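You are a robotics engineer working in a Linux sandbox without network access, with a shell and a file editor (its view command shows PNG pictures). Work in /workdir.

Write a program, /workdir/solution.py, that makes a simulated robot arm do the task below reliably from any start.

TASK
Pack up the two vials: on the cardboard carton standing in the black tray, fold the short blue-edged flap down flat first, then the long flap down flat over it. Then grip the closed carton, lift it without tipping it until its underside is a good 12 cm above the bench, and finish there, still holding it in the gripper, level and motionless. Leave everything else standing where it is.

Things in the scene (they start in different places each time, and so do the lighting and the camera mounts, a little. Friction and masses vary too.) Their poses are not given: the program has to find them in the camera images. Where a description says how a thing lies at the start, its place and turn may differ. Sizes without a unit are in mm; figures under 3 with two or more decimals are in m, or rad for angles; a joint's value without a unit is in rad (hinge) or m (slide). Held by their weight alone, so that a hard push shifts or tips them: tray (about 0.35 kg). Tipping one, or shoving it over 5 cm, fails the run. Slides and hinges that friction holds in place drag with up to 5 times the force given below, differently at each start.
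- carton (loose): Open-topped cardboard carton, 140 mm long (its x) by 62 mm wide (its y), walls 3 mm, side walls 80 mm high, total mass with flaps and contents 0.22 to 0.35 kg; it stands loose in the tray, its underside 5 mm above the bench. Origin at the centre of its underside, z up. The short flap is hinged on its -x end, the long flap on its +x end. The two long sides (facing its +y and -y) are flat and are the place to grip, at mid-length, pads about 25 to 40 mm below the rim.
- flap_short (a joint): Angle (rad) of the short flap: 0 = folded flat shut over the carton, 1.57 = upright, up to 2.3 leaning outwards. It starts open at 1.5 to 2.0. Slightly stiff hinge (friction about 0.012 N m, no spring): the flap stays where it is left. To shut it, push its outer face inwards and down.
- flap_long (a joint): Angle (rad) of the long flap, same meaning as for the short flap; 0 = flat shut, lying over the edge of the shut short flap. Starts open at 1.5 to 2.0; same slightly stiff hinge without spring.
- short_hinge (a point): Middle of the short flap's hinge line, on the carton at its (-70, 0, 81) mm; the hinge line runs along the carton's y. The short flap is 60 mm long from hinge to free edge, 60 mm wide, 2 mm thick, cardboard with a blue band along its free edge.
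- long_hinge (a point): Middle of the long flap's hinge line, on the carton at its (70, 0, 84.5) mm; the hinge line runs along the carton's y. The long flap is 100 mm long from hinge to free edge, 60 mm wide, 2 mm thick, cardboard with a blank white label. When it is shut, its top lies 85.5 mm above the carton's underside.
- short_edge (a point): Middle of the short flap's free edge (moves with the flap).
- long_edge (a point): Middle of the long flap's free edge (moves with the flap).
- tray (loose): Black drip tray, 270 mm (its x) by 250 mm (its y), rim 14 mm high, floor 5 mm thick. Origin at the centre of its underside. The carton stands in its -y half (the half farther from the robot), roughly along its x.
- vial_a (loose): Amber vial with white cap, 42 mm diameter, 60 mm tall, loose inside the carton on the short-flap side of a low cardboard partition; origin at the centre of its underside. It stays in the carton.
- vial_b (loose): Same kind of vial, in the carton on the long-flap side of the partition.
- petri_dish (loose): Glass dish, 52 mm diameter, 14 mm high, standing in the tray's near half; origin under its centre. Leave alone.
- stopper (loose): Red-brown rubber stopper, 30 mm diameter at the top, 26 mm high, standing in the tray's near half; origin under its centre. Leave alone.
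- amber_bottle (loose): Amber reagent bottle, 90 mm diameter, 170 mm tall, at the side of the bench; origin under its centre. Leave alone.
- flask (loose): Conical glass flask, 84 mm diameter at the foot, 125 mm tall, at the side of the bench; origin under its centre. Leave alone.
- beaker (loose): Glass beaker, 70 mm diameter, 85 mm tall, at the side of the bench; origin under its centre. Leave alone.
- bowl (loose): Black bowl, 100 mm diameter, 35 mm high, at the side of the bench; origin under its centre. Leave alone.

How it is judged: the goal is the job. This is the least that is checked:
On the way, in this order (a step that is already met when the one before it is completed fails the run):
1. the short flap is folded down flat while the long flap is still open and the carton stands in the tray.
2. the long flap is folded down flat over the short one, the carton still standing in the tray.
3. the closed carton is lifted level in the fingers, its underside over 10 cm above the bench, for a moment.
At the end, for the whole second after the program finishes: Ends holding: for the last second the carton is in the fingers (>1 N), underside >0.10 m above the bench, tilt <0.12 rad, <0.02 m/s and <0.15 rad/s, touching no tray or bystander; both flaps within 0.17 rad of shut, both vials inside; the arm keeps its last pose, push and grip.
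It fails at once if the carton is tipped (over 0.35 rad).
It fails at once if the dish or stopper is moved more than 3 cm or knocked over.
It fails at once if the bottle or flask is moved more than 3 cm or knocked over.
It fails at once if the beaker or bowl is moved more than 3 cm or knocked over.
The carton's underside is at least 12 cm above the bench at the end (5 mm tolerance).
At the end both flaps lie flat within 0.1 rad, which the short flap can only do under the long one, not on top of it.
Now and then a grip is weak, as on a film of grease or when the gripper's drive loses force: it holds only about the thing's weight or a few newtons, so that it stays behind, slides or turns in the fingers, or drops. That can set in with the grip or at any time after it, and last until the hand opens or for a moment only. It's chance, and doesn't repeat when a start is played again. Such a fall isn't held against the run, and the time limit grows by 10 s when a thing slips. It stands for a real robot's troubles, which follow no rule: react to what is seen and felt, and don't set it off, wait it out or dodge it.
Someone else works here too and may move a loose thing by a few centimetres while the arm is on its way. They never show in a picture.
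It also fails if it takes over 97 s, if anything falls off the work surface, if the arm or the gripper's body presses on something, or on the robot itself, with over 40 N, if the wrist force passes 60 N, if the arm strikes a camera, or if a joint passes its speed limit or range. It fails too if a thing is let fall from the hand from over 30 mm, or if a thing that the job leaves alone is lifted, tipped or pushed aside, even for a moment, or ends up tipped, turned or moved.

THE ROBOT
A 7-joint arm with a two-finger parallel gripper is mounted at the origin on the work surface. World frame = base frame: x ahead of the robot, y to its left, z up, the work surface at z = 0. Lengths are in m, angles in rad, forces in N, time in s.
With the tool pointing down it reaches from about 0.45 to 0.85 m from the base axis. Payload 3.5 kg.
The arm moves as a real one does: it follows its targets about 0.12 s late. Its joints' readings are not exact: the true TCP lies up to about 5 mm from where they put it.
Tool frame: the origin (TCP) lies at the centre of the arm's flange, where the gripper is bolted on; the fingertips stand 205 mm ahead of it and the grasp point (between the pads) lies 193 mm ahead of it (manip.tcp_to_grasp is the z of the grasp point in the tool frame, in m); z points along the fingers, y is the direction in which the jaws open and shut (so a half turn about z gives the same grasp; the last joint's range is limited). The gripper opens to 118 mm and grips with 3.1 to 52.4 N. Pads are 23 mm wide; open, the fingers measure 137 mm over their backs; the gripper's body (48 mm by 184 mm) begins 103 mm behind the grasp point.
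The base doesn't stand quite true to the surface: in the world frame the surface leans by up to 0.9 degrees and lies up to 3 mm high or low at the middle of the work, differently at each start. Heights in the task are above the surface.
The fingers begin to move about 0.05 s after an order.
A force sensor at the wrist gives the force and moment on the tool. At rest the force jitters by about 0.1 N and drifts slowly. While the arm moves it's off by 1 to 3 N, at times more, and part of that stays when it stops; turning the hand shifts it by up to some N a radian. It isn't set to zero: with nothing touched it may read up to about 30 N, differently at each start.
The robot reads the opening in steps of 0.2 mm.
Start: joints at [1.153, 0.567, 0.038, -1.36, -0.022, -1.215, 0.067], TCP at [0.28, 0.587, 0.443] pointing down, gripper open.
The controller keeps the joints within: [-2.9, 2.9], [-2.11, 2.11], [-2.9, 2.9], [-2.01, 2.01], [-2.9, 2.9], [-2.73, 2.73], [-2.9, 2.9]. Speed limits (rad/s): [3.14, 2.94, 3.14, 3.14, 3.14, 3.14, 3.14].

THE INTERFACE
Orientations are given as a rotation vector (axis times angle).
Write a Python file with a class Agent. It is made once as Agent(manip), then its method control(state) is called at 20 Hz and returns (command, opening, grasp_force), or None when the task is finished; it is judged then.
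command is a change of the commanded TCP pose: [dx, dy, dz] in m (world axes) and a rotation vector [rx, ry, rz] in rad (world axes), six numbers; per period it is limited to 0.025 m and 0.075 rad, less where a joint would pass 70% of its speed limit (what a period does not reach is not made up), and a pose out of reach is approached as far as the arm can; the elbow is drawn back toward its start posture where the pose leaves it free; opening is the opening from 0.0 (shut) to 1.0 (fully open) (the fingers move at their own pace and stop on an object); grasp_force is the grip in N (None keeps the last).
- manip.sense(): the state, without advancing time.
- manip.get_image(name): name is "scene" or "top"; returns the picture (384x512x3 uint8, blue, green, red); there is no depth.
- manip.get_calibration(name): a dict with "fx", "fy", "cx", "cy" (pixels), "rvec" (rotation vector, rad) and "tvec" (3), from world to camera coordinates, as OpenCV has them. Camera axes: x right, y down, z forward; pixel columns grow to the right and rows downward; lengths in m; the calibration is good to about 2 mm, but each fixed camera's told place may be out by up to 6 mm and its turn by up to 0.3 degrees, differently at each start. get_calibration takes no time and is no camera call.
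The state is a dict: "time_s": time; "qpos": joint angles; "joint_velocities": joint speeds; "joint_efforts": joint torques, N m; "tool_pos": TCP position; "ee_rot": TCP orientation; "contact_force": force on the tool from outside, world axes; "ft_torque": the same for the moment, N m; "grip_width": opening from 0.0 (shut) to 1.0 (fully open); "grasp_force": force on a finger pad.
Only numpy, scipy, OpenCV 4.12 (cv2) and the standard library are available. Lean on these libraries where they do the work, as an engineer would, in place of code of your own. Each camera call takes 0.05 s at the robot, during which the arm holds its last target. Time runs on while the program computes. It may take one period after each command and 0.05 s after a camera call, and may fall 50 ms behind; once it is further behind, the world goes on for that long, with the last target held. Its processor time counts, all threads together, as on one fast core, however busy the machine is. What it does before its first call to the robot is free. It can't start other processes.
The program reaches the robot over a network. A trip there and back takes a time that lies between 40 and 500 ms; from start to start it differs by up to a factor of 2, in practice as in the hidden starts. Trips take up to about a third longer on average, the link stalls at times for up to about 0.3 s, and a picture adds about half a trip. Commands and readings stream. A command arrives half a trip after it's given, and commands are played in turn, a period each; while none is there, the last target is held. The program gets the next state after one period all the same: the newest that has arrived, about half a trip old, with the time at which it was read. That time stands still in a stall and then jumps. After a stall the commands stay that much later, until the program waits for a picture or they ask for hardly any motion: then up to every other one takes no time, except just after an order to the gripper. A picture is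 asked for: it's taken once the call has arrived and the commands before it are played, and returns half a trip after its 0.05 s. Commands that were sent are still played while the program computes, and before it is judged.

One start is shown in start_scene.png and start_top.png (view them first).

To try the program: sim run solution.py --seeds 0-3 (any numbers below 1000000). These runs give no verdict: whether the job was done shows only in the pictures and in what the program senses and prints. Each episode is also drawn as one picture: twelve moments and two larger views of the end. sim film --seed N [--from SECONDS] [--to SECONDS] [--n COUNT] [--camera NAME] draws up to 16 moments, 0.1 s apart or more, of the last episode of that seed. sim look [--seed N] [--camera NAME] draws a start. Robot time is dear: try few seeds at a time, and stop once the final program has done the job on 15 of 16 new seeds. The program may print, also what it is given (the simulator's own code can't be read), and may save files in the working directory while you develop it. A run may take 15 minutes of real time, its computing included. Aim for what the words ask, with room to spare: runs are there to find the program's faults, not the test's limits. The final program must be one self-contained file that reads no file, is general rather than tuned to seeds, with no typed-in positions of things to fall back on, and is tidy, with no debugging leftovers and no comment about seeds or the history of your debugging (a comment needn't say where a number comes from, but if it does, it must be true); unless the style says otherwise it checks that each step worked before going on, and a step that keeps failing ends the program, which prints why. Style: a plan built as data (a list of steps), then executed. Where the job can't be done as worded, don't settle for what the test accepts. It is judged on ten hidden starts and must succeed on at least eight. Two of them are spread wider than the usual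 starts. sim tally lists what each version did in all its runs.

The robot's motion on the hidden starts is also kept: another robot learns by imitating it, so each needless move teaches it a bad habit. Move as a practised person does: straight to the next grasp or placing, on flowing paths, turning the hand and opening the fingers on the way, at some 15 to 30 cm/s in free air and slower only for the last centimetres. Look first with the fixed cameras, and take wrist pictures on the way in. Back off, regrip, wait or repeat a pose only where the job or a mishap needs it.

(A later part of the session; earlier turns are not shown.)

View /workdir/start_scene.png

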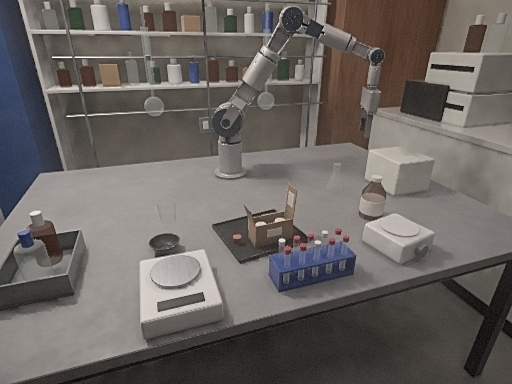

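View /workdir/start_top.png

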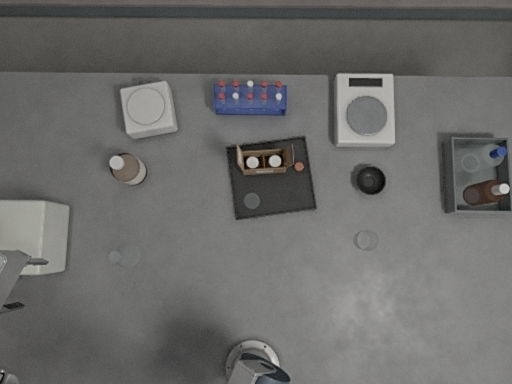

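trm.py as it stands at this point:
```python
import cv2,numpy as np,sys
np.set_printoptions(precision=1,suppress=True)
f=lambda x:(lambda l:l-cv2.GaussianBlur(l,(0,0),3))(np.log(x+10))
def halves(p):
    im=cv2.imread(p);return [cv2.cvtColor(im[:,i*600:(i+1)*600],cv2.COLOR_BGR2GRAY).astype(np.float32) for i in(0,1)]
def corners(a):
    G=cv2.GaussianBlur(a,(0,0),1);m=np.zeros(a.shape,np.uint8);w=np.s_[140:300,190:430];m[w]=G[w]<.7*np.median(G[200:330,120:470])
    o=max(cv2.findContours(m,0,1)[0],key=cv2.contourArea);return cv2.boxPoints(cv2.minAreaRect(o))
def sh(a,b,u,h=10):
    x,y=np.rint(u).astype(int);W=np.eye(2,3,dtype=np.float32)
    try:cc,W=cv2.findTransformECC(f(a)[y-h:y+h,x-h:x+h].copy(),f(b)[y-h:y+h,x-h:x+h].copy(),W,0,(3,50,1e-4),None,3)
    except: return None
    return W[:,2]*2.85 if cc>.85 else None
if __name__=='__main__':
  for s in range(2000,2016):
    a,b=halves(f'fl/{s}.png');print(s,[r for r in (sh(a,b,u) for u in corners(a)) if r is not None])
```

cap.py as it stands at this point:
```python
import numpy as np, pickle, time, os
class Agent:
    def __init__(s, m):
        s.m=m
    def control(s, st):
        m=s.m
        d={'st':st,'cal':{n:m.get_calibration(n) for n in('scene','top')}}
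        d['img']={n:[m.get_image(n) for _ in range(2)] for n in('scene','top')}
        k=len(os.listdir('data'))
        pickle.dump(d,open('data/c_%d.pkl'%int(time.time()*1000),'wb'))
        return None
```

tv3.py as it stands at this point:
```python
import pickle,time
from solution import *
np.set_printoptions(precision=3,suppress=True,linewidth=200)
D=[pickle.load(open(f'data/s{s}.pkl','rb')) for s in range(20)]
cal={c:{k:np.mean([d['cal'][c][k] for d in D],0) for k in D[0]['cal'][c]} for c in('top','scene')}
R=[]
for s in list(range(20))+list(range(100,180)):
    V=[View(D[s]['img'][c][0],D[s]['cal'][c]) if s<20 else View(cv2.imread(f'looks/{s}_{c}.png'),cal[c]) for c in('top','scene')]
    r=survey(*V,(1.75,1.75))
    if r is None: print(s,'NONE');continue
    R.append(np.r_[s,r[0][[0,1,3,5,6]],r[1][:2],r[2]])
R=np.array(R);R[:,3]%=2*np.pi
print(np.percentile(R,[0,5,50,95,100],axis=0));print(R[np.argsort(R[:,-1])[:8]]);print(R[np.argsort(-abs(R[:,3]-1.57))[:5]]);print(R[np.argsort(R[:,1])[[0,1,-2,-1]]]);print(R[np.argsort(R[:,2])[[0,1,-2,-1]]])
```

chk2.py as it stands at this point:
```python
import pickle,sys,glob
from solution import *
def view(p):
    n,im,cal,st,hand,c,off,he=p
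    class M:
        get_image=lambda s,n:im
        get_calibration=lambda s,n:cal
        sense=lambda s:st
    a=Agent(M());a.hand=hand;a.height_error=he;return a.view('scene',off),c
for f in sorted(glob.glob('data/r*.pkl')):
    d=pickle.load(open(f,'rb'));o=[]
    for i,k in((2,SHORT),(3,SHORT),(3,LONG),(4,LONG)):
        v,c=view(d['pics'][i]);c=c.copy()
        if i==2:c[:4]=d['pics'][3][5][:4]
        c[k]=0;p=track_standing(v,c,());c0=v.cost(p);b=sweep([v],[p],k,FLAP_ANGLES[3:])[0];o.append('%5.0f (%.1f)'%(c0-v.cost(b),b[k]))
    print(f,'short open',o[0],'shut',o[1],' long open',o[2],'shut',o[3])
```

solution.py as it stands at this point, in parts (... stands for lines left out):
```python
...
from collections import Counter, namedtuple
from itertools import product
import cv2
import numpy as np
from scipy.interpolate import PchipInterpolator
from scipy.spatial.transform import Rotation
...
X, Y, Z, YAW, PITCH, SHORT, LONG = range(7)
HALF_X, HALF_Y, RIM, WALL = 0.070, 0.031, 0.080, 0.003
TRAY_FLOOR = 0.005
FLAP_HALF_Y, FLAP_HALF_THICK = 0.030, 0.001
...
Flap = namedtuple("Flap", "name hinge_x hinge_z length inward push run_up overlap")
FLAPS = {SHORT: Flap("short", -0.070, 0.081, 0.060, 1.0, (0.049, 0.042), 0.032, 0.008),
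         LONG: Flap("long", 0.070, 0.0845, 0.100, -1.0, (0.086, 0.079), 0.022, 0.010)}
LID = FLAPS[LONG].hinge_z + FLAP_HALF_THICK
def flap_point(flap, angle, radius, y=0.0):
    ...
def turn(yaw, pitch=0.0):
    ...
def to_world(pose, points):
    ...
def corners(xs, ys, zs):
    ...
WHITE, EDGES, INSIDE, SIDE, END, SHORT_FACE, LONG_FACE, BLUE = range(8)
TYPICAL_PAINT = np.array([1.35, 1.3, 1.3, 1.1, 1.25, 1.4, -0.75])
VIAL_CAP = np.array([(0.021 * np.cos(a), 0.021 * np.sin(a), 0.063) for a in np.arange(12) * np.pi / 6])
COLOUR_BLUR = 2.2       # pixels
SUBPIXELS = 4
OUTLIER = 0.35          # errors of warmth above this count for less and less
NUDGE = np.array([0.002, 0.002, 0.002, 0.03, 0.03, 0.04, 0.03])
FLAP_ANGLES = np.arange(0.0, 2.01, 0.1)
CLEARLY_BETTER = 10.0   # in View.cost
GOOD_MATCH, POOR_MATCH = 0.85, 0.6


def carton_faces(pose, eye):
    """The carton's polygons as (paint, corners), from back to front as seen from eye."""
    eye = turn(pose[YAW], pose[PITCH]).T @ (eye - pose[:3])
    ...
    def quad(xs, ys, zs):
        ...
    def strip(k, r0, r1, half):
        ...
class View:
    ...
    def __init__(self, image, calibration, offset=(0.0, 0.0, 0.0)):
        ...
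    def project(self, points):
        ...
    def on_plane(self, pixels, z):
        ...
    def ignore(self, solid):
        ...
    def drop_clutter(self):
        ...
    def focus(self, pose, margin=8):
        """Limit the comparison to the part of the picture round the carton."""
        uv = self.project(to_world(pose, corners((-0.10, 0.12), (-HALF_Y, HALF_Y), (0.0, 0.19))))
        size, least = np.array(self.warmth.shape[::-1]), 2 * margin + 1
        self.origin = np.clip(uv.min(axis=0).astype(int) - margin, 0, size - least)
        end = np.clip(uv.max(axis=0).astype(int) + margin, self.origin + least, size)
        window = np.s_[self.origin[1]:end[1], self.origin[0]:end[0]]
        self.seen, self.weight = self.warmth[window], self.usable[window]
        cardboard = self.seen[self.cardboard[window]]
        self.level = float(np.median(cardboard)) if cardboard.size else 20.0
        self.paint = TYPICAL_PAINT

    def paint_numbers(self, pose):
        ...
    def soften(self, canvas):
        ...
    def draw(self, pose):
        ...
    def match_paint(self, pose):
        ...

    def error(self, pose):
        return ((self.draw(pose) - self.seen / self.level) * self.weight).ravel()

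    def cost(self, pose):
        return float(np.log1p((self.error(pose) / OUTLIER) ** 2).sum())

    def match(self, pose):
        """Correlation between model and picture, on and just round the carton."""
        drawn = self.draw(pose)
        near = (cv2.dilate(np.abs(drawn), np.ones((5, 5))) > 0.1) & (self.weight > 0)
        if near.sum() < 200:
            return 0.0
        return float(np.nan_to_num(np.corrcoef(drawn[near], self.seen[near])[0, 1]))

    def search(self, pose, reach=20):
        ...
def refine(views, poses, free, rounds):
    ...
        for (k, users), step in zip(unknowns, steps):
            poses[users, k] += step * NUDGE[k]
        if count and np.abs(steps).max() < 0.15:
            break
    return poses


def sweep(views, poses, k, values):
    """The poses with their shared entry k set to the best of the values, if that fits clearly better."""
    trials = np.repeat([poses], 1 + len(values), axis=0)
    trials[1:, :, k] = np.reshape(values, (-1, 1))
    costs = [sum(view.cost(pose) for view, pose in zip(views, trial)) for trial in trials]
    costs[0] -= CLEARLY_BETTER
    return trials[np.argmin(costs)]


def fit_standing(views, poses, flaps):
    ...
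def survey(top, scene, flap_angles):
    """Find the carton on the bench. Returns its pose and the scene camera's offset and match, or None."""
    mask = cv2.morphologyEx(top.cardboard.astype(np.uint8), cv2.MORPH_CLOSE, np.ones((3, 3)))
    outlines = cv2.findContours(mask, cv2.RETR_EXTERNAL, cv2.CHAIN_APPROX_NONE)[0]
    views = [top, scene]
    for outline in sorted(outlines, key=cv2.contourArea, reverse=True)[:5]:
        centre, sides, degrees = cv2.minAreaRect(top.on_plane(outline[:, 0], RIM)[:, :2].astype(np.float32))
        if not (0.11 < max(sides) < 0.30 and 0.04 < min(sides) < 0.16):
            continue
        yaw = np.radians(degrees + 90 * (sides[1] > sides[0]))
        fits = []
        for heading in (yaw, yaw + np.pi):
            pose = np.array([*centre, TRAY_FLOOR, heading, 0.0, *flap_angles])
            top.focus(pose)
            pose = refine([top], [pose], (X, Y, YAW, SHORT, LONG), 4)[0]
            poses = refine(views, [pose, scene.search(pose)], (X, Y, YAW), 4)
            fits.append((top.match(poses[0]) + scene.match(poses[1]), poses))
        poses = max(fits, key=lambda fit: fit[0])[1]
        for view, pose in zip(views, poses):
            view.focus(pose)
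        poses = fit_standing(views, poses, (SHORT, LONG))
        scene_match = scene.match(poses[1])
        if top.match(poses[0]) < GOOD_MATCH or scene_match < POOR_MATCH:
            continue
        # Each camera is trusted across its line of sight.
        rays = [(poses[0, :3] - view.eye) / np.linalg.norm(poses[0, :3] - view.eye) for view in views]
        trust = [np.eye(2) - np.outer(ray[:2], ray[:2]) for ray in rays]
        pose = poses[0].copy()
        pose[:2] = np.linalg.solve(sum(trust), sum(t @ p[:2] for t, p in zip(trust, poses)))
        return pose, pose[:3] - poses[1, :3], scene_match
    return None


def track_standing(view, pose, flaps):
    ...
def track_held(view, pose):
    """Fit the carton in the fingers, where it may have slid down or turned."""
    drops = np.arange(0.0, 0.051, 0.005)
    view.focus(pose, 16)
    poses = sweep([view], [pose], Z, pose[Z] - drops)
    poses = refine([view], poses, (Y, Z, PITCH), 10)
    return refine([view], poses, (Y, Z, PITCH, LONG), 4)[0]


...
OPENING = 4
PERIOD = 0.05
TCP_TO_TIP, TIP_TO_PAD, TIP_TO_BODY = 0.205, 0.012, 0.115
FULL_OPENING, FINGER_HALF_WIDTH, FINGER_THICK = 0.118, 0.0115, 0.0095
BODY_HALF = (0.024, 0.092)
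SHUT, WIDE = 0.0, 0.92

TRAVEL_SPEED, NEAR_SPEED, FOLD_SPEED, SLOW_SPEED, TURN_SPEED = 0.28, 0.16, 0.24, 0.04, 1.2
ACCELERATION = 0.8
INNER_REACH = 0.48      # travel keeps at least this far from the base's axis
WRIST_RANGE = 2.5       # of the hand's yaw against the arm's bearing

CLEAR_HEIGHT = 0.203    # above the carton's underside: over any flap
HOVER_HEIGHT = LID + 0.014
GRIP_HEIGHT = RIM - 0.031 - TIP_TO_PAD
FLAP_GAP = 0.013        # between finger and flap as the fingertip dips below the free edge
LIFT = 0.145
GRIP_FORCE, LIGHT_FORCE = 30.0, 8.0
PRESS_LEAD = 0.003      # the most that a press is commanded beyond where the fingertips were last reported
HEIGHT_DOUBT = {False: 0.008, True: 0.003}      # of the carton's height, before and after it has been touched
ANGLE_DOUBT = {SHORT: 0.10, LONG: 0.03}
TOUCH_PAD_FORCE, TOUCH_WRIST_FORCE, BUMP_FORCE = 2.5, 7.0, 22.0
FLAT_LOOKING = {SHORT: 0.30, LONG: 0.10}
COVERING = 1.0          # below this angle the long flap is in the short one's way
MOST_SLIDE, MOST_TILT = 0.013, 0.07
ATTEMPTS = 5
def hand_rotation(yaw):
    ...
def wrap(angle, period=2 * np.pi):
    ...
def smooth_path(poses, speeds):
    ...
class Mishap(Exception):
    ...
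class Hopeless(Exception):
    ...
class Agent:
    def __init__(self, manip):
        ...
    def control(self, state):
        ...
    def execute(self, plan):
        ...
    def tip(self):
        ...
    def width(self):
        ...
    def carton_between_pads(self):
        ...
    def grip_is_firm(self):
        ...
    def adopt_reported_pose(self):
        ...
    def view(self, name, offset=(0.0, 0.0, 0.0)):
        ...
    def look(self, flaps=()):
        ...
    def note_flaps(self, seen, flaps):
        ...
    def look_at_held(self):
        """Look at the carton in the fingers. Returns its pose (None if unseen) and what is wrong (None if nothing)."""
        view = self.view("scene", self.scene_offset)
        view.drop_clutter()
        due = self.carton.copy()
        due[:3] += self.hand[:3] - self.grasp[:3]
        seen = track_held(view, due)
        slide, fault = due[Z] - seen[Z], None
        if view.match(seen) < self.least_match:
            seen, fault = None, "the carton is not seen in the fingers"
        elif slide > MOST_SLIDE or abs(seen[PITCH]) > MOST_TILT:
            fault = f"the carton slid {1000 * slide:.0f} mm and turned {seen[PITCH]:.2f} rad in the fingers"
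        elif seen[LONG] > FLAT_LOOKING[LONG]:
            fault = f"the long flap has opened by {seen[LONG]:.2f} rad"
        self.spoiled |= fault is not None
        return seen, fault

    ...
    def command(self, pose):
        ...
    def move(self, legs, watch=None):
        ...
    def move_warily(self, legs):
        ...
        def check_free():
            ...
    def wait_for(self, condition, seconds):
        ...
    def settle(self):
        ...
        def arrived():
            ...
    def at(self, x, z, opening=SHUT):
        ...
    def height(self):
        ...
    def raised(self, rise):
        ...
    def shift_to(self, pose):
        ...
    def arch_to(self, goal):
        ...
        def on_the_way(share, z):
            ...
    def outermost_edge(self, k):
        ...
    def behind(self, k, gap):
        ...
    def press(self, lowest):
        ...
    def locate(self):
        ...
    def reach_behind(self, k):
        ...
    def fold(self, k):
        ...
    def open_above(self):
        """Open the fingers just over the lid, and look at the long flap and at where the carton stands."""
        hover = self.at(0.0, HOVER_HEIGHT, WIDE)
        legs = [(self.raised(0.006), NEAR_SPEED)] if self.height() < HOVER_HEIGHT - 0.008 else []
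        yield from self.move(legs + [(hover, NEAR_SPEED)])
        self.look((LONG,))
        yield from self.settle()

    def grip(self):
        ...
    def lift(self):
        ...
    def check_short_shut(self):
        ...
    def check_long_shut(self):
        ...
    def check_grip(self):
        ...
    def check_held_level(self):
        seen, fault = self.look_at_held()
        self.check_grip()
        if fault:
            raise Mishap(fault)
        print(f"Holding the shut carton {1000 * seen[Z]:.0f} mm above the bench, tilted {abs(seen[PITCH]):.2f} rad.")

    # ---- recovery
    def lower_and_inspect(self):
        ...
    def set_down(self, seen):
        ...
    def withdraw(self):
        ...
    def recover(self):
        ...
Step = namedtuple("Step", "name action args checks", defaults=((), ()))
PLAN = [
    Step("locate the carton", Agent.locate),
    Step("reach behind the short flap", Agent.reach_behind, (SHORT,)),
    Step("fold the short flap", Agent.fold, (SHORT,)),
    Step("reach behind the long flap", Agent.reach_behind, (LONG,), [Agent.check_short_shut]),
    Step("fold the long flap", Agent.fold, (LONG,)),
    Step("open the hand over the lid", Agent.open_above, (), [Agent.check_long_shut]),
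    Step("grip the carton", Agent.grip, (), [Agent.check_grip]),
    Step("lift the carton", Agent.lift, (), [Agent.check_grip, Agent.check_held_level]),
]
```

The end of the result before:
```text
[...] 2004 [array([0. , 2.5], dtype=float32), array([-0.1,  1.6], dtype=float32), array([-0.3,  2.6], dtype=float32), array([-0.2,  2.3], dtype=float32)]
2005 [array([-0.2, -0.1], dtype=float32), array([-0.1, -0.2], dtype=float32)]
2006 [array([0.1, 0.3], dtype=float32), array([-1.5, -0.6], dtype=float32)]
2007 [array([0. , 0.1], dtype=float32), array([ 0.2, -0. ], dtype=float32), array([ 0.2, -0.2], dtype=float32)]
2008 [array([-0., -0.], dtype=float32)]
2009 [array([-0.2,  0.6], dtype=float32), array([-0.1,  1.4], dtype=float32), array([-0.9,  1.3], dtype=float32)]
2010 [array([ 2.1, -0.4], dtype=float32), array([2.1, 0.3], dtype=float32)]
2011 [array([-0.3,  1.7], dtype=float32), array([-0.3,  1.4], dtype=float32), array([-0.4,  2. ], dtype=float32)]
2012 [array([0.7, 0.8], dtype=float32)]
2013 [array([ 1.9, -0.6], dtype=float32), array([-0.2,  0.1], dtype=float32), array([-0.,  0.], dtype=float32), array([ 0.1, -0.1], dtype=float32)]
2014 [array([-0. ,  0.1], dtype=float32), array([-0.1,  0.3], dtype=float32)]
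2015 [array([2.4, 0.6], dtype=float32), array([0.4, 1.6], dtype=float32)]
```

```bash
cd /workdir; for s in 2004 2011; do for t in 6.3 8.3 10.3 12.3 13.0 13.5 14.5; do p=$(sim film --seed $s --from 0 --to $t --n 2 --camera top | sed 's/picture: //'); python3 -c "
from trm import *
a,b=halves('$p');print($s,$t,[r.round(1).tolist() for r in (sh(a,b,u) for u in corners(a)) if r is not None])" | sed -E 's/([0-9]\.[0-9])[0-9]+/\1/g'; done; done
```

```text
2004 6.3 [[0.3, 0.4], [0.1, 0.1], [-0.1, 0.3], [-0.0, 0.1]]
2004 8.3 [[-0.2, 0.4], [-0.0, -0.0], [-0.1, 0.2], [0.0, -0.0]]
2004 10.3 [[0.2, 0.4], [0.0, 0.1], [-0.0, 0.1], [-0.0, -0.1]]
2004 12.3 [[0.2, 2.2], [-0.3, 2.0], [-0.2, 2.5], [-0.2, 2.2]]
2004 13.0 [[0.2, 1.5], [-0.2, 2.4], [-0.2, 2.2]]
2004 13.5 [[0.0, 2.4], [-0.1, 2.5], [-0.2, 2.2]]
2004 14.5 [[0.1, 2.2], [-0.2, 1.5], [-0.2, 2.5], [-0.3, 2.2]]
2011 6.3 [[0.1, -0.0], [0.1, -0.1]]
2011 8.3 [[0.0, -0.0], [0.1, 0.0]]
2011 10.3 [[0.1, -0.0], [0.1, -0.1], [0.2, -0.0]]
2011 12.3 [[-0.3, 1.7], [-0.2, 1.6], [-0.2, 1.3]]
2011 13.0 [[-0.2, 1.7], [-0.3, 1.5], [-0.4, 1.5]]
2011 13.5 [[-0.3, 1.7], [-0.3, 1.3], [-0.4, 1.5]]
2011 14.5 [[-0.3, 1.7], [-0.3, 1.3]]
```

```bash
cd /workdir; python3 - <<'E'
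s=open('solution.py').read()
a='''        hover = self.at(0.0, HOVER_HEIGHT, WIDE)
        legs = [(self.raised(0.006), NEAR_SPEED)] if self.height() < HOVER_HEIGHT - 0.008 else []
        yield from self.move(legs + [(hover, NEAR_SPEED)])
'''
b='''        # The fingers answer sooner than the arm: opened while still on the lid, they would drag carton and tray.
        rise = HOVER_HEIGHT - 0.003 - self.height()
        legs = [(self.raised(rise), NEAR_SPEED)] if rise > 0.005 else []
        yield from self.move(legs + [(self.at(0.0, HOVER_HEIGHT, WIDE), NEAR_SPEED)])
'''
assert s.count(a)==1;s=s.replace(a,b).replace("HOVER_HEIGHT = LID + 0.014","HOVER_HEIGHT = LID + 0.016");open('solution.py','w').write(s)
E
for s in 2004 2011; do sim run solution.py --seeds $s | grep -e ran -e Hold -e ' s, '; done; sim tally | tail -1
```

```text
seed 2004: ran (15.96 s, 0.12 s of it while the program computed)
    Holding the shut carton 147 mm above the bench, tilted 0.00 rad.
seed 2011: ran (16.3 s, 0.24 s of it while the program computed)
    Holding the shut carton 150 mm above the bench, tilted 0.01 rad.
version 20, solution.py as it stands: 2 runs, on seeds 2004,2011; peak wrist force 16 N, highest fall 0 mm, largest shift of a thing to be left alone 0 mm
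```

```bash
cd /workdir; sim run solution.py --seeds 3000-3015 | sed 's/(forces smoothed.*limit)//' | grep -v -e printed: -e drawn -e peaks; sim tally | tail -1
python3 - <<'E'
import cv2,glob,numpy as np
T=[]
for s in range(3000,3016):
    im=cv2.imread(glob.glob(f'pics/film_*_{s}.png')[0])
    b=cv2.resize(im[835:1015,770:1070],(500,300),interpolation=cv2.INTER_CUBIC)
    cv2.putText(b,str(s),(5,20),0,.7,(0,255,255),2);T.append(b)
cv2.imwrite('pics/final.png',np.vstack([np.hstack(T[i:i+4]) for i in range(0,16,4)]))
E
```

View /workdir/pics/final.png

```text
seed 3000: ran (17.0 s, 0.12 s of it while the program computed)
    Holding the shut carton 150 mm above the bench, tilted 0.01 rad.
seed 3001: ran (14.53 s, 0.14 s of it while the program computed)
    Holding the shut carton 154 mm above the bench, tilted 0.01 rad.
seed 3002: ran (16.22 s, 0.15 s of it while the program computed)
    Holding the shut carton 155 mm above the bench, tilted 0.02 rad.
seed 3003: ran (15.72 s, 0.12 s of it while the program computed)
    Holding the shut carton 147 mm above the bench, tilted 0.01 rad.
seed 3004: ran (14.97 s, 0.13 s of it while the program computed)
    Holding the shut carton 151 mm above the bench, tilted 0.01 rad.
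seed 3005: ran (20.25 s, 0.37 s of it while the program computed)
    10.7 s, open the hand over the lid: the long flap is open by 1.57 rad
    Holding the shut carton 145 mm above the bench, tilted 0.04 rad.
seed 3006: ran (15.79 s, 0.15 s of it while the program computed)
    Holding the shut carton 151 mm above the bench, tilted 0.02 rad.
seed 3007: ran (15.36 s, 0.21 s of it while the program computed)
    Holding the shut carton 151 mm above the bench, tilted 0.00 rad.
seed 3008: ran (16.5 s, 0.16 s of it while the program computed)
    Holding the shut carton 150 mm above the bench, tilted 0.02 rad.
seed 3009: ran (16.08 s, 0.12 s of it while the program computed)
    Holding the shut carton 154 mm above the bench, tilted 0.01 rad.
seed 3010: ran (16.76 s, 0.13 s of it while the program computed)
    Holding the shut carton 152 mm above the bench, tilted 0.00 rad.
seed 3011: ran (15.58 s, 0.14 s of it while the program computed)
    Holding the shut carton 155 mm above the bench, tilted 0.02 rad.
seed 3012: ran (15.65 s, 0.21 s of it while the program computed)
    Holding the shut carton 151 mm above the bench, tilted 0.01 rad.
seed 3013: ran (16.15 s, 0.15 s of it while the program computed)
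    Holding the shut carton 149 mm above the bench, tilted 0.00 rad.
seed 3014: ran (15.76 s, 0.17 s of it while the program computed)
    Holding the shut carton 149 mm above the bench, tilted 0.00 rad.
seed 3015: ran (15.26 s, 0.13 s of it while the program computed)
    Holding the shut carton 151 mm above the bench, tilted 0.01 rad.
16 run
version 20, solution.py as it stands: 18 runs, on seeds 2004,2011,3000-3015; peak wrist force 19 N, highest fall 0 mm, largest shift of a thing to be left alone 1 mm
```

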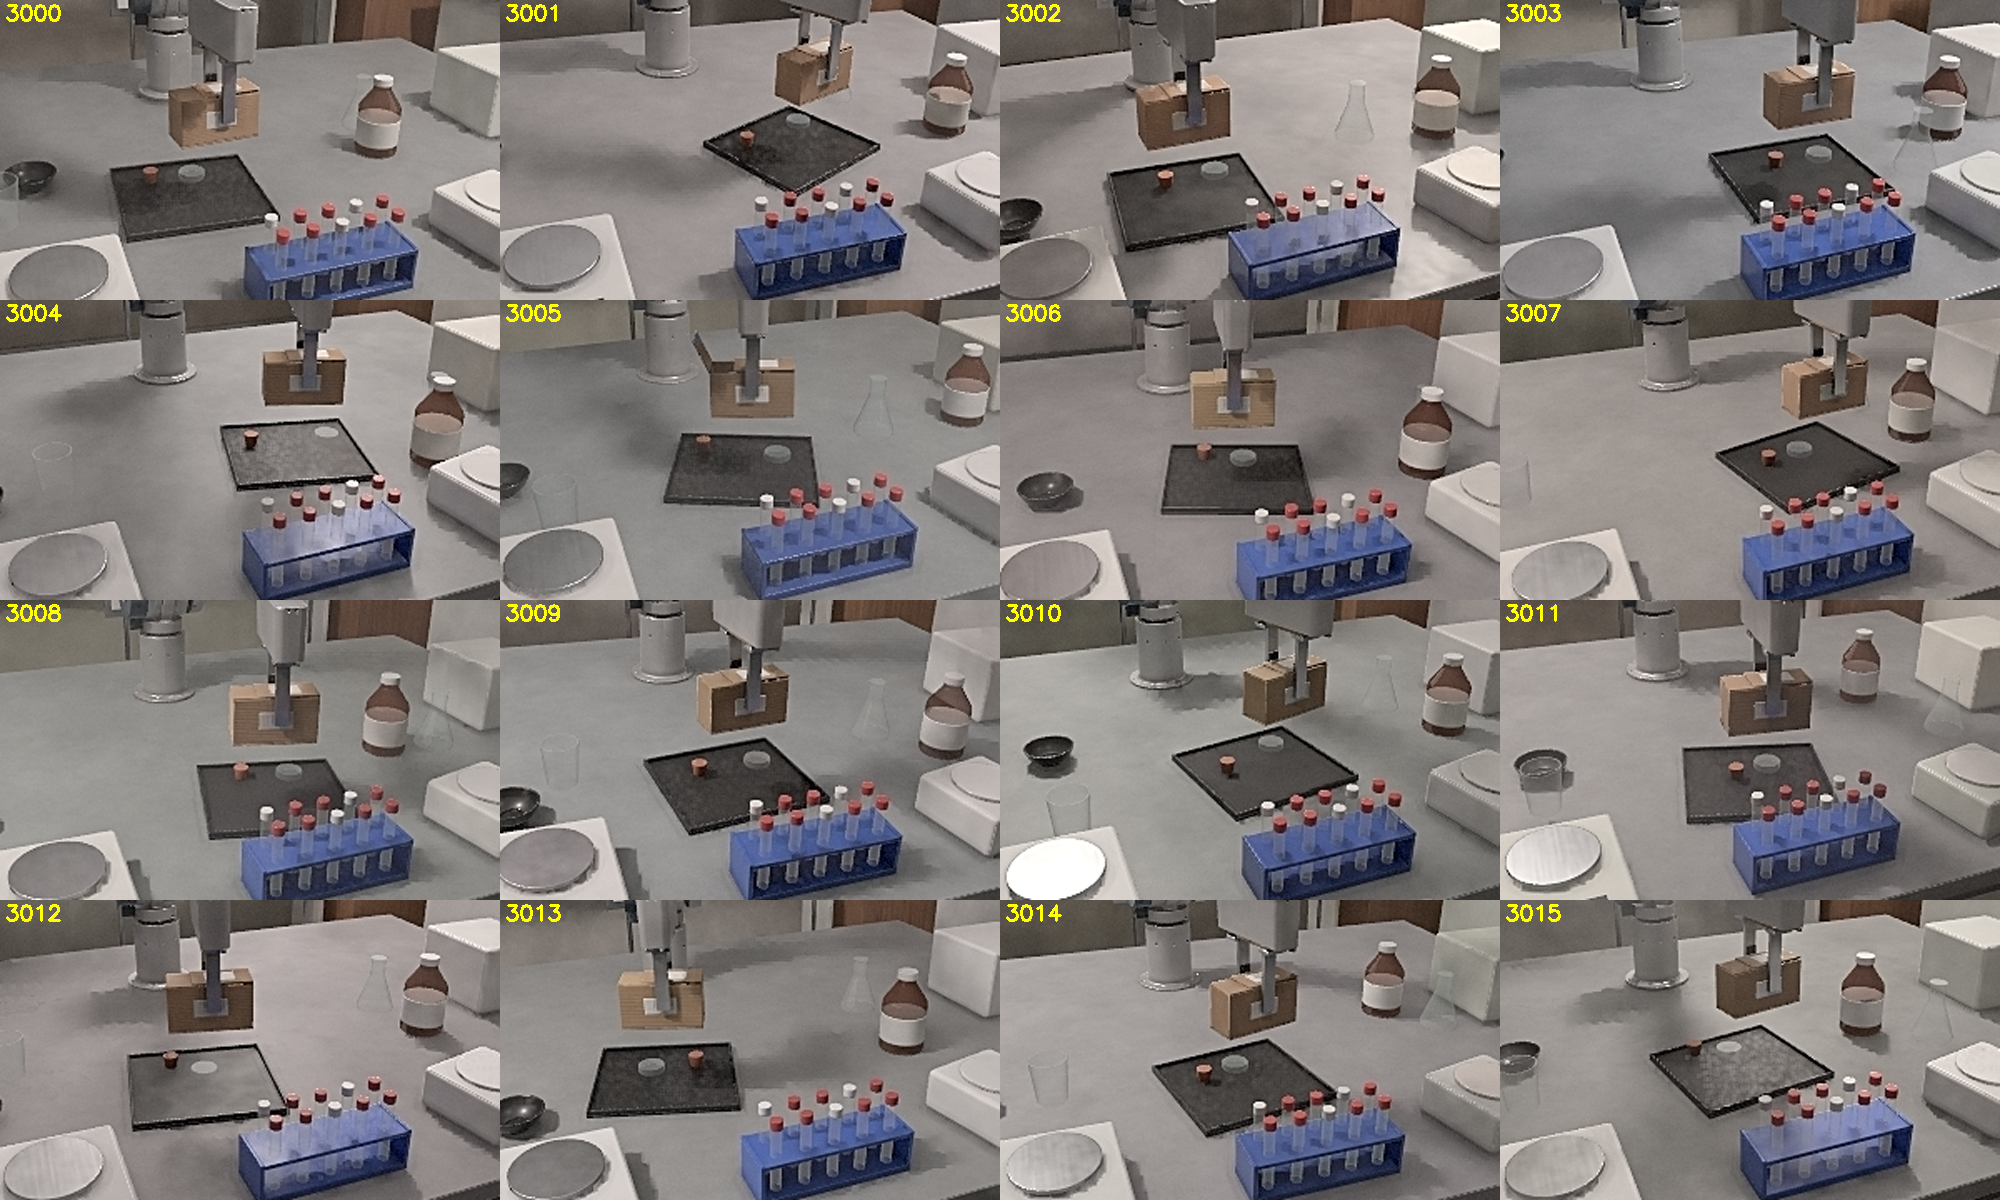

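```bash
cd /workdir; p=$(sim film --seed 3005 --from 3.5 --to 18.5 --n 16 | sed 's/picture: //'); cp $p pics/f3005.png; sim run cap.py --seeds 3005 >/dev/null; mv data/c_*.pkl data/s3005.pkl; python3 - <<'E'
import pickle,solution
from solution import *
np.set_printoptions(precision=3,suppress=True,linewidth=200)
d=pickle.load(open('data/s3005.pkl','rb'))
for k in(0,1):
    V=[View(d['img'][c][k],d['cal'][c]) for c in('top','scene')];r=survey(*V,(1.75,1.75));print(r)
T=[]
for v,c in zip(V,('top','scene')):
    u=v.project(r[0][:3]+[0,0,.08]).astype(int);T.append(cv2.resize(d['img'][c][0][u[1]-45:u[1]+45,u[0]-55:u[0]+55],None,fx=5.45,fy=5.45,interpolation=cv2.INTER_CUBIC)[:,:600])
f=cv2.imread('pics/f3005.png');o=np.hstack(T);cv2.imwrite('pics/f3005.png',np.vstack([f,cv2.resize(o,(f.shape[1],o.shape[0]))]))
E
```

View /workdir/pics/f3005.png

```text
(array([ 0.613, -0.006,  0.005,  4.28 ,  0.   ,  2.064,  1.772]), array([-0.006, -0.002,  0.   ]), 0.9216779685280665)
(array([ 0.613, -0.006,  0.005,  4.289,  0.   ,  2.046,  1.767]), array([-0.006, -0.003,  0.   ]), 0.9226479072079256)
```

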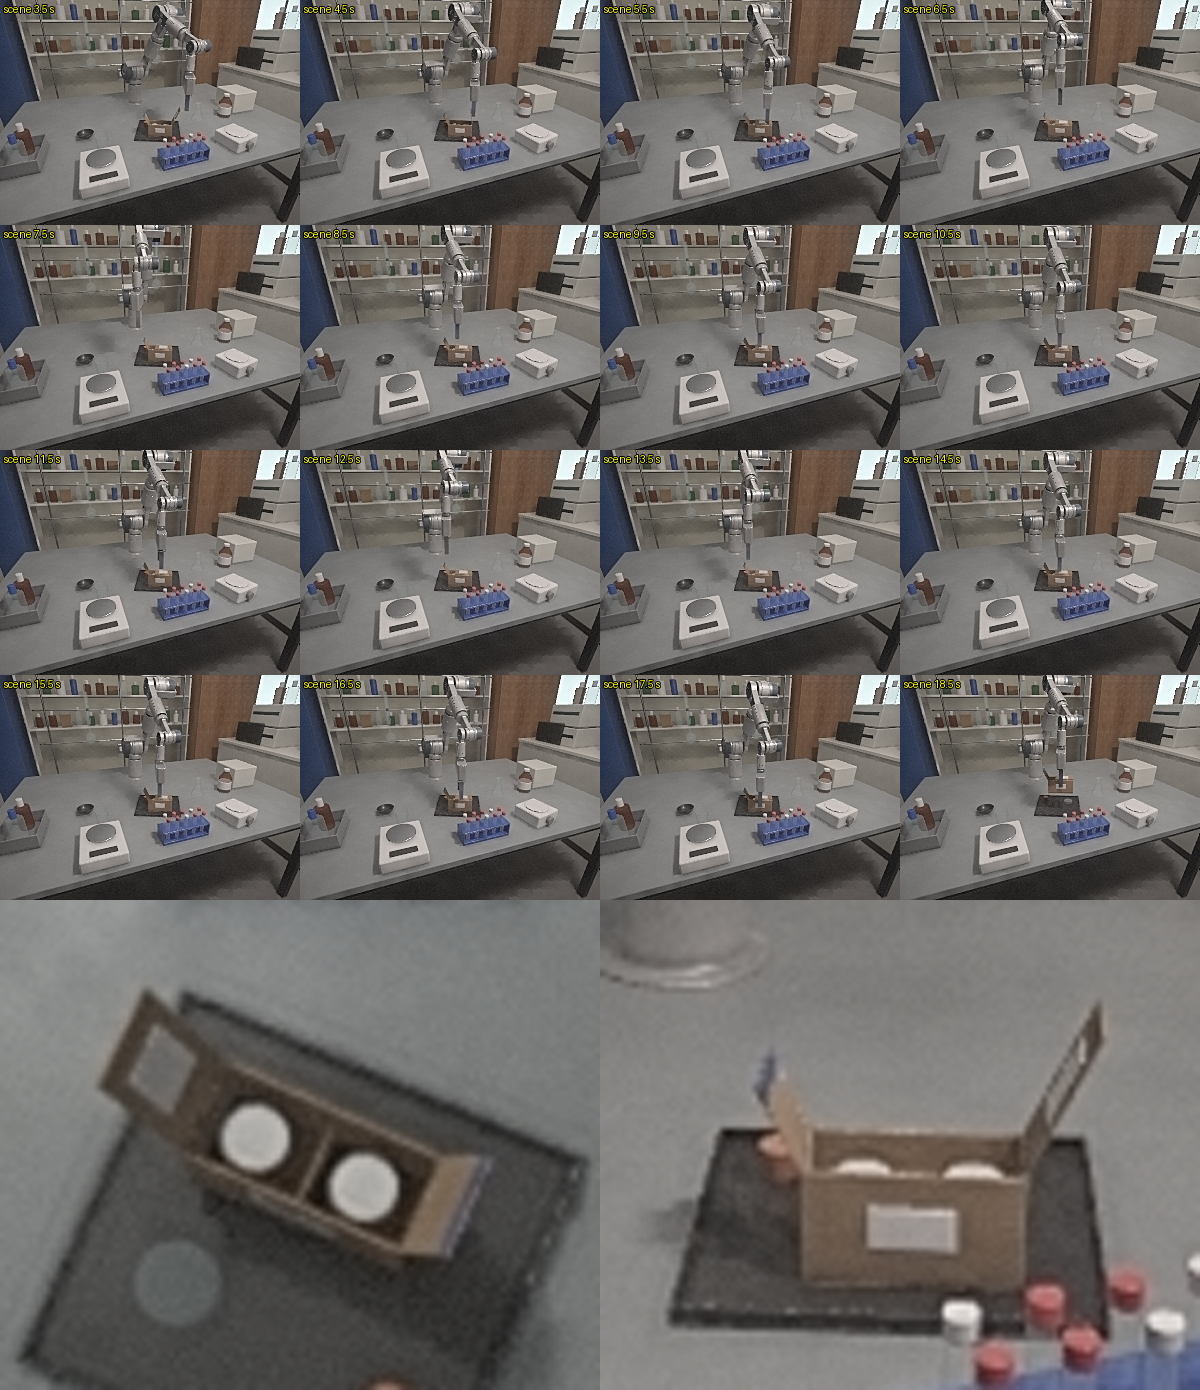

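```bash
cd /workdir; cp solution.py v20.py; python3 - <<'E'
s=open('solution.py').read()
def rep(a,b):
    global s
    assert s.count(a)==1,a
    s=s.replace(a,b)
rep('''    def match(self, pose):''','''    def gain(self, pose):
        """How much of the picture the model explains: the cost without it, less the cost with it."""
        return float(np.log1p((self.seen * self.weight / self.level / OUTLIER) ** 2).sum()) - self.cost(pose)

    def match(self, pose):''')
a=s.index("        fits = []\n");b=s.index("        # Each camera is trusted")
s=s[:a]+'''        fits = []
        for heading in (yaw, yaw + np.pi):
            pose = np.array([*centre, TRAY_FLOOR, heading, 0.0, *flap_angles])
            pose = refine([top], [top.search(pose)], (X, Y, YAW), 3)[0]
            poses = fit_standing(views, [pose, scene.search(pose)], (SHORT, LONG))
            fits.append((top.gain(poses[0]) + scene.gain(poses[1]), poses, top.match(poses[0]), scene.match(poses[1])))
        _, poses, top_match, scene_match = max(fits, key=lambda fit: fit[0])
        if top_match < GOOD_MATCH or scene_match < POOR_MATCH:
            continue
'''+s[b:]
rep("corners((-0.10, 0.12),","corners((-0.12, 0.12),")
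open('solution.py','w').write(s)
E
cat > tv5.py <<'E'
import pickle,time
src=open('solution.py').read().replace("        _, poses, top_match","        FITS[:]=fits\n        _, poses, top_match");FITS=[];exec(src)
np.set_printoptions(precision=3,suppress=True,linewidth=200)
D={s:pickle.load(open(f'data/s{s}.pkl','rb')) for s in list(range(20))+[3005]}
cal={c:{k:np.mean([d['cal'][c][k] for d in D.values()],0) for k in D[0]['cal'][c]} for c in('top','scene')}
R=[]
for s in list(D)+list(range(100,180)):
    V=[View(D[s]['img'][c][0],D[s]['cal'][c]) if s in D else View(cv2.imread(f'looks/{s}_{c}.png'),cal[c]) for c in('top','scene')]
    t=time.process_time();r=survey(*V,(1.75,1.75));t=time.process_time()-t
    if r is None: print(s,'NONE');continue
    f=sorted(FITS,key=lambda f:-f[0])
    R.append(np.r_[s,r[0][3]%6.283,r[0][5:],f[0][0]-f[1][0],f[0][2:],f[1][2:],t])
R=np.array(R);print(np.percentile(R,[0,5,50,95,100],axis=0));print(R[np.argsort(R[:,4])[:6]]);print(R[R[:,0]==3005])
E
OMP_NUM_THREADS=1 python3 tv5.py
cat > chk4.py <<'E'
import pickle,glob
from solution import *
for f in sorted(glob.glob('data/r*.pkl')):
    if f in('data/r22.pkl','data/r122.pkl'):continue
    n,im,cal,st,hand,c,off,he=pickle.load(open(f,'rb'))['pics'][-1]
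    class M:
        get_image=lambda s,n:im
        get_calibration=lambda s,n:cal
        sense=lambda s:st
    a=Agent(M());a.hand=hand;a.height_error=he;v=a.view('scene',off);v.drop_clutter();c=c.copy();c[Z]+=.145
    p=track_held(v,c);o=[]
    for k in(SHORT,LONG):
        q=p.copy();cs=[]
        for x in FLAP_ANGLES[4:]:q[k]=x;cs.append(v.cost(q))
        o.append(round(v.cost(p)-min(cs)))
    print(f[6:-4],o,end='; ')
E
python3 chk4.py
```

```text
[[   0.       0.779    1.462    1.49    95.171    0.939    0.938    0.773    0.799    0.201]
 [   5.       1.073    1.582    1.566  171.299    0.951    0.949    0.808    0.866    0.243]
 [ 130.       1.504    1.808    1.8    558.184    0.974    0.973    0.921    0.94     0.337]
 [ 175.       2.079    2.021    2.008 1179.246    0.988    0.985    0.964    0.973    0.427]
 [3005.       2.372    2.061    2.025 1552.617    0.99     0.99     0.977    0.985    0.469]]
[[114.      1.392   1.748   1.514  95.171   0.977   0.97    0.964   0.964   0.235]
 [117.      1.281   1.743   1.607 128.986   0.977   0.974   0.963   0.967   0.266]
 [156.      1.221   1.746   1.66  130.558   0.983   0.967   0.977   0.951   0.283]
 [102.      1.301   1.757   1.557 132.075   0.977   0.98    0.96    0.974   0.367]
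 [131.      1.181   1.975   1.566 137.644   0.968   0.959   0.957   0.947   0.324]
 [122.      1.323   1.796   1.722 171.299   0.95    0.964   0.945   0.958   0.251]]
[[3005.       1.151    2.039    2.008  716.63     0.972    0.979    0.894    0.922    0.395]]
1 [-51, 1]; 10 [-54, -50]; 109 [-70, -1]; 11 [-78, -3]; 12 [-18, -14]; 123 [-7, -57]; 13 [-20, -21]; 130 [-76, -41]; 135 [-9, -72]; 14 [6, -93]; 158 [-32, -6]; 165 [-64, 2]; 172 [-16, -4]; 174 [-21, -10]; 175 [-16, -68]; 18 [-94, -3]; 19 [-16, -16]; 2 [-69, -20]; 20 [-57, 2]; 21 [-19, -54]; 23 [-4, -7]; 24 [-5, -71]; 3 [-51, 1]; 4 [-46, -10]; 5 [-56, -8]; 6 [-17, -11]; 7 [-41, -4]; 8 [-28, -9]; 9 [-25, -36];
```

```bash
cd /workdir; python3 - <<'E'
s=open('solution.py').read()
def rep(a,b):
    global s
    assert s.count(a)==1,a
    s=s.replace(a,b)
rep("CLEARLY_BETTER = 10.0   # in View.cost","CLEARLY_BETTER, FAR_BETTER = 10.0, 40.0     # in View.cost")
rep("def sweep(views, poses, k, values):","def sweep(views, poses, k, values, margin=CLEARLY_BETTER):")
rep("if that fits clearly better.","if that fits better by the margin.")
rep("costs[0] -= CLEARLY_BETTER","costs[0] -= margin")
rep('''where it may have slid down or turned."""''','''where it may have slid down or turned, and look for an open flap."""''')
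rep('''(Y, Z, PITCH), 10)
''','''(Y, Z, PITCH), 10)
    for k in FLAPS:
        poses = sweep([view], poses, k, FLAP_ANGLES, FAR_BETTER)
''')
rep('''        due[:3] += self.hand[:3] - self.grasp[:3]
''','''        due[:3] += self.hand[:3] - self.grasp[:3]
        due[SHORT:] = 0.0
''')
rep('''            raise Mishap(fault)
''','''            raise Mishap(fault)
        if seen[SHORT] > COVERING:
            raise Hopeless("the short flap stands open, outside the long one")
''')
open('solution.py','w').write(s)
E
sim run solution.py --seeds 3005 | grep -e ran -e Hold -e ' s, '
sim run solution.py --seeds 4000-4015 | grep -v -e printed: -e drawn -e peaks; sim tally | tail -1
python3 - <<'E'
import cv2,glob,numpy as np,os
T=[]
for s in [3005]+list(range(4000,4016)):
    im=cv2.imread(max(glob.glob(f'pics/film_*_{s}.png'),key=os.path.getmtime))
    b=cv2.resize(im[835:1005,780:1040],(400,262),interpolation=cv2.INTER_CUBIC)
    cv2.putText(b,str(s),(5,20),0,.7,(0,255,255),2);T.append(b)
T+=[T[0]*0]*3
cv2.imwrite('pics/final.png',np.vstack([np.hstack(T[i:i+5]) for i in range(0,20,5)]))
E
awk 'length>120' solution.py
```

View /workdir/pics/final.png

```text
seed 3005: ran (15.55 s, 0.41 s of it while the program computed)
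    Holding the shut carton 148 mm above the bench, tilted 0.03 rad.
seed 4000: ran (15.63 s, 0.29 s of it while the program computed)
    Holding the shut carton 150 mm above the bench, tilted 0.00 rad.
seed 4001: ran (15.95 s, 0.25 s of it while the program computed)
    Holding the shut carton 152 mm above the bench, tilted 0.03 rad.
seed 4002: ran (16.48 s, 0.22 s of it while the program computed)
    Holding the shut carton 147 mm above the bench, tilted 0.01 rad.
seed 4003: ran (17.32 s, 0.26 s of it while the program computed)
    Holding the shut carton 152 mm above the bench, tilted 0.00 rad.
seed 4004: ran (16.09 s, 0.27 s of it while the program computed)
    Holding the shut carton 152 mm above the bench, tilted 0.01 rad.
seed 4005: ran (15.77 s, 0.27 s of it while the program computed)
    Holding the shut carton 153 mm above the bench, tilted 0.01 rad.
seed 4006: ran (14.97 s, 0.42 s of it while the program computed)
    Holding the shut carton 155 mm above the bench, tilted 0.01 rad.
seed 4007: ran (15.59 s, 0.49 s of it while the program computed)
    Holding the shut carton 151 mm above the bench, tilted 0.01 rad.
seed 4008: ran (16.47 s, 0.28 s of it while the program computed)
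    Holding the shut carton 148 mm above the bench, tilted 0.00 rad.
seed 4009: ran (16.87 s, 0.32 s of it while the program computed)
    Holding the shut carton 147 mm above the bench, tilted 0.01 rad.
seed 4010: ran (15.83 s, 0.28 s of it while the program computed)
    Holding the shut carton 150 mm above the bench, tilted 0.03 rad.
seed 4011: ran (16.22 s, 0.3 s of it while the program computed)
    Holding the shut carton 148 mm above the bench, tilted 0.01 rad.
seed 4012: ran (15.41 s, 0.29 s of it while the program computed)
    Holding the shut carton 150 mm above the bench, tilted 0.00 rad.
seed 4013: ran (16.39 s, 0.41 s of it while the program computed)
    Holding the shut carton 148 mm above the bench, tilted 0.01 rad.
seed 4014: ran (15.9 s, 0.26 s of it while the program computed)
    Holding the shut carton 148 mm above the bench, tilted 0.01 rad.
seed 4015: ran (15.84 s, 0.26 s of it while the program computed)
    Holding the shut carton 152 mm above the bench, tilted 0.02 rad.
16 run
version 21, solution.py as it stands: 17 runs, on seeds 3005,4000-4015; peak wrist force 21 N, highest fall 0 mm, largest shift of a thing to be left alone 1 mm
```

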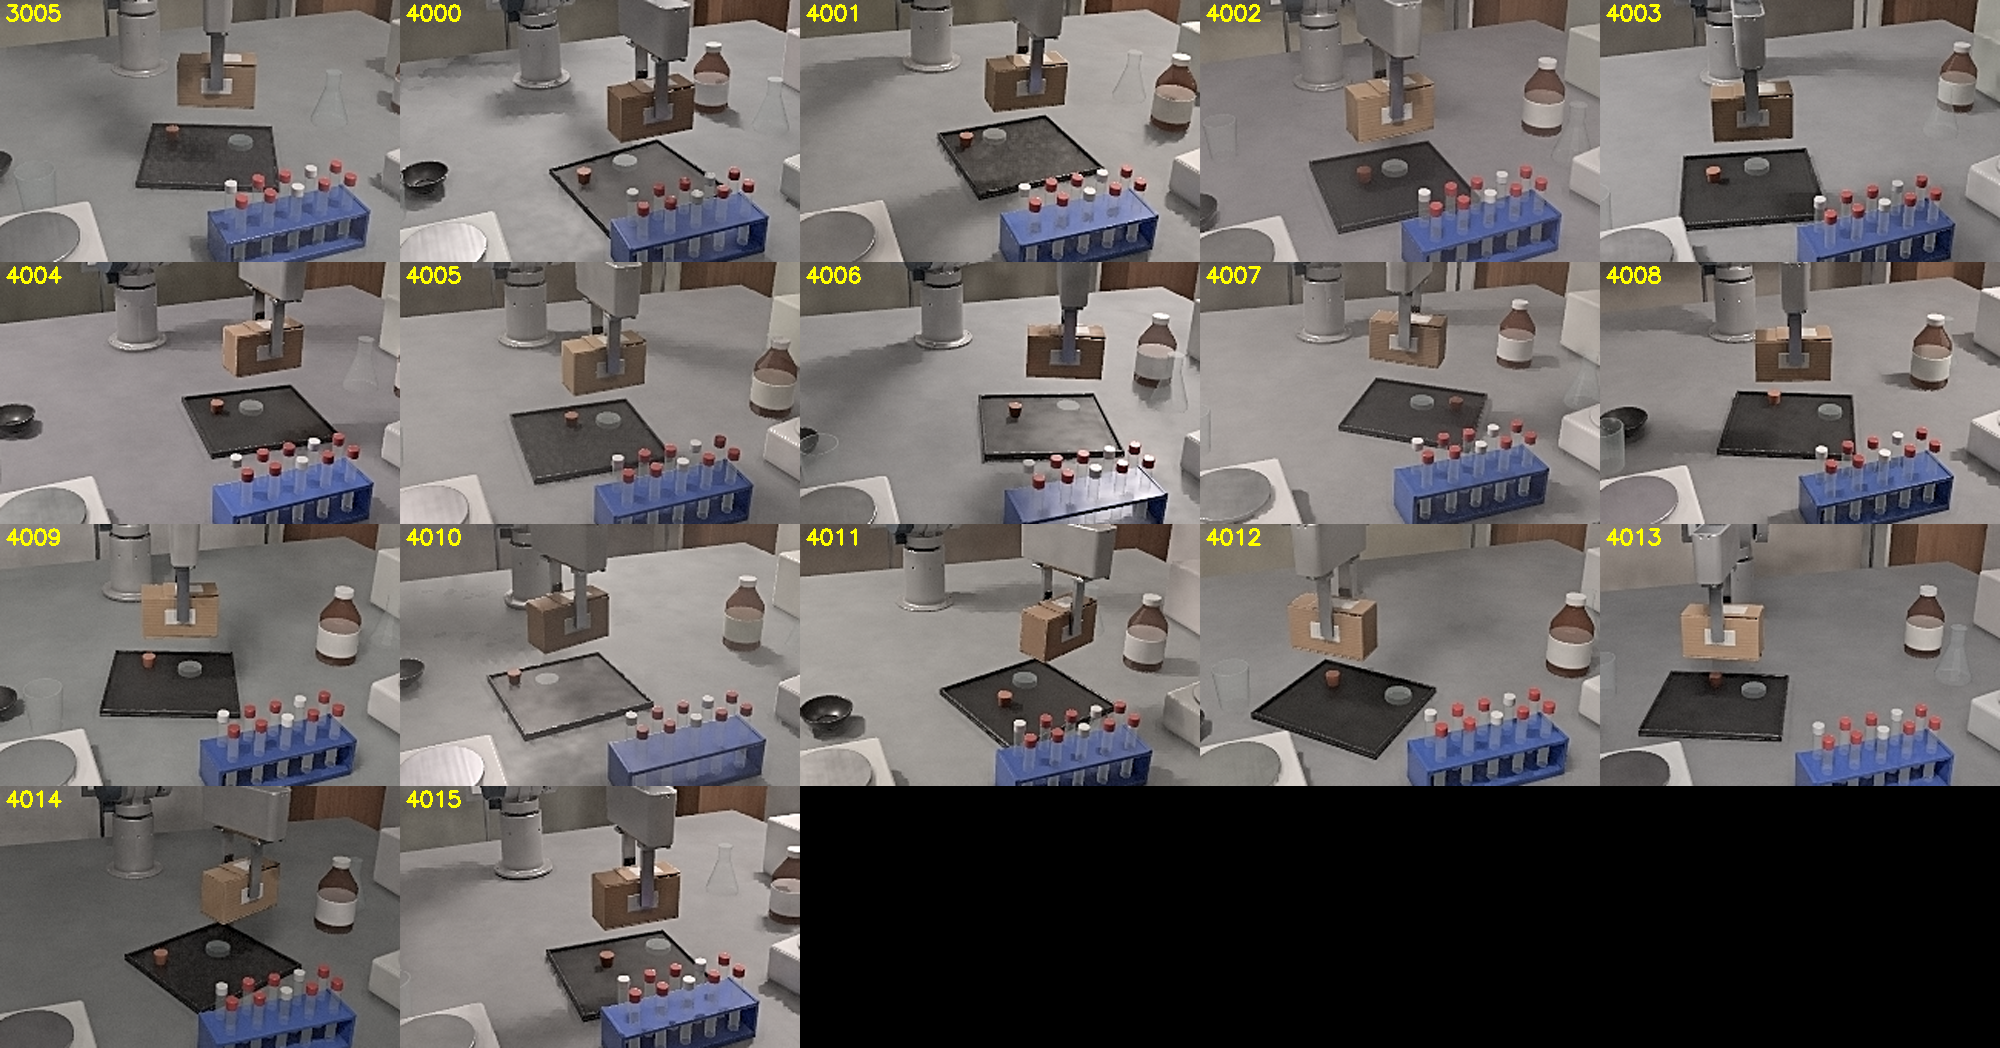

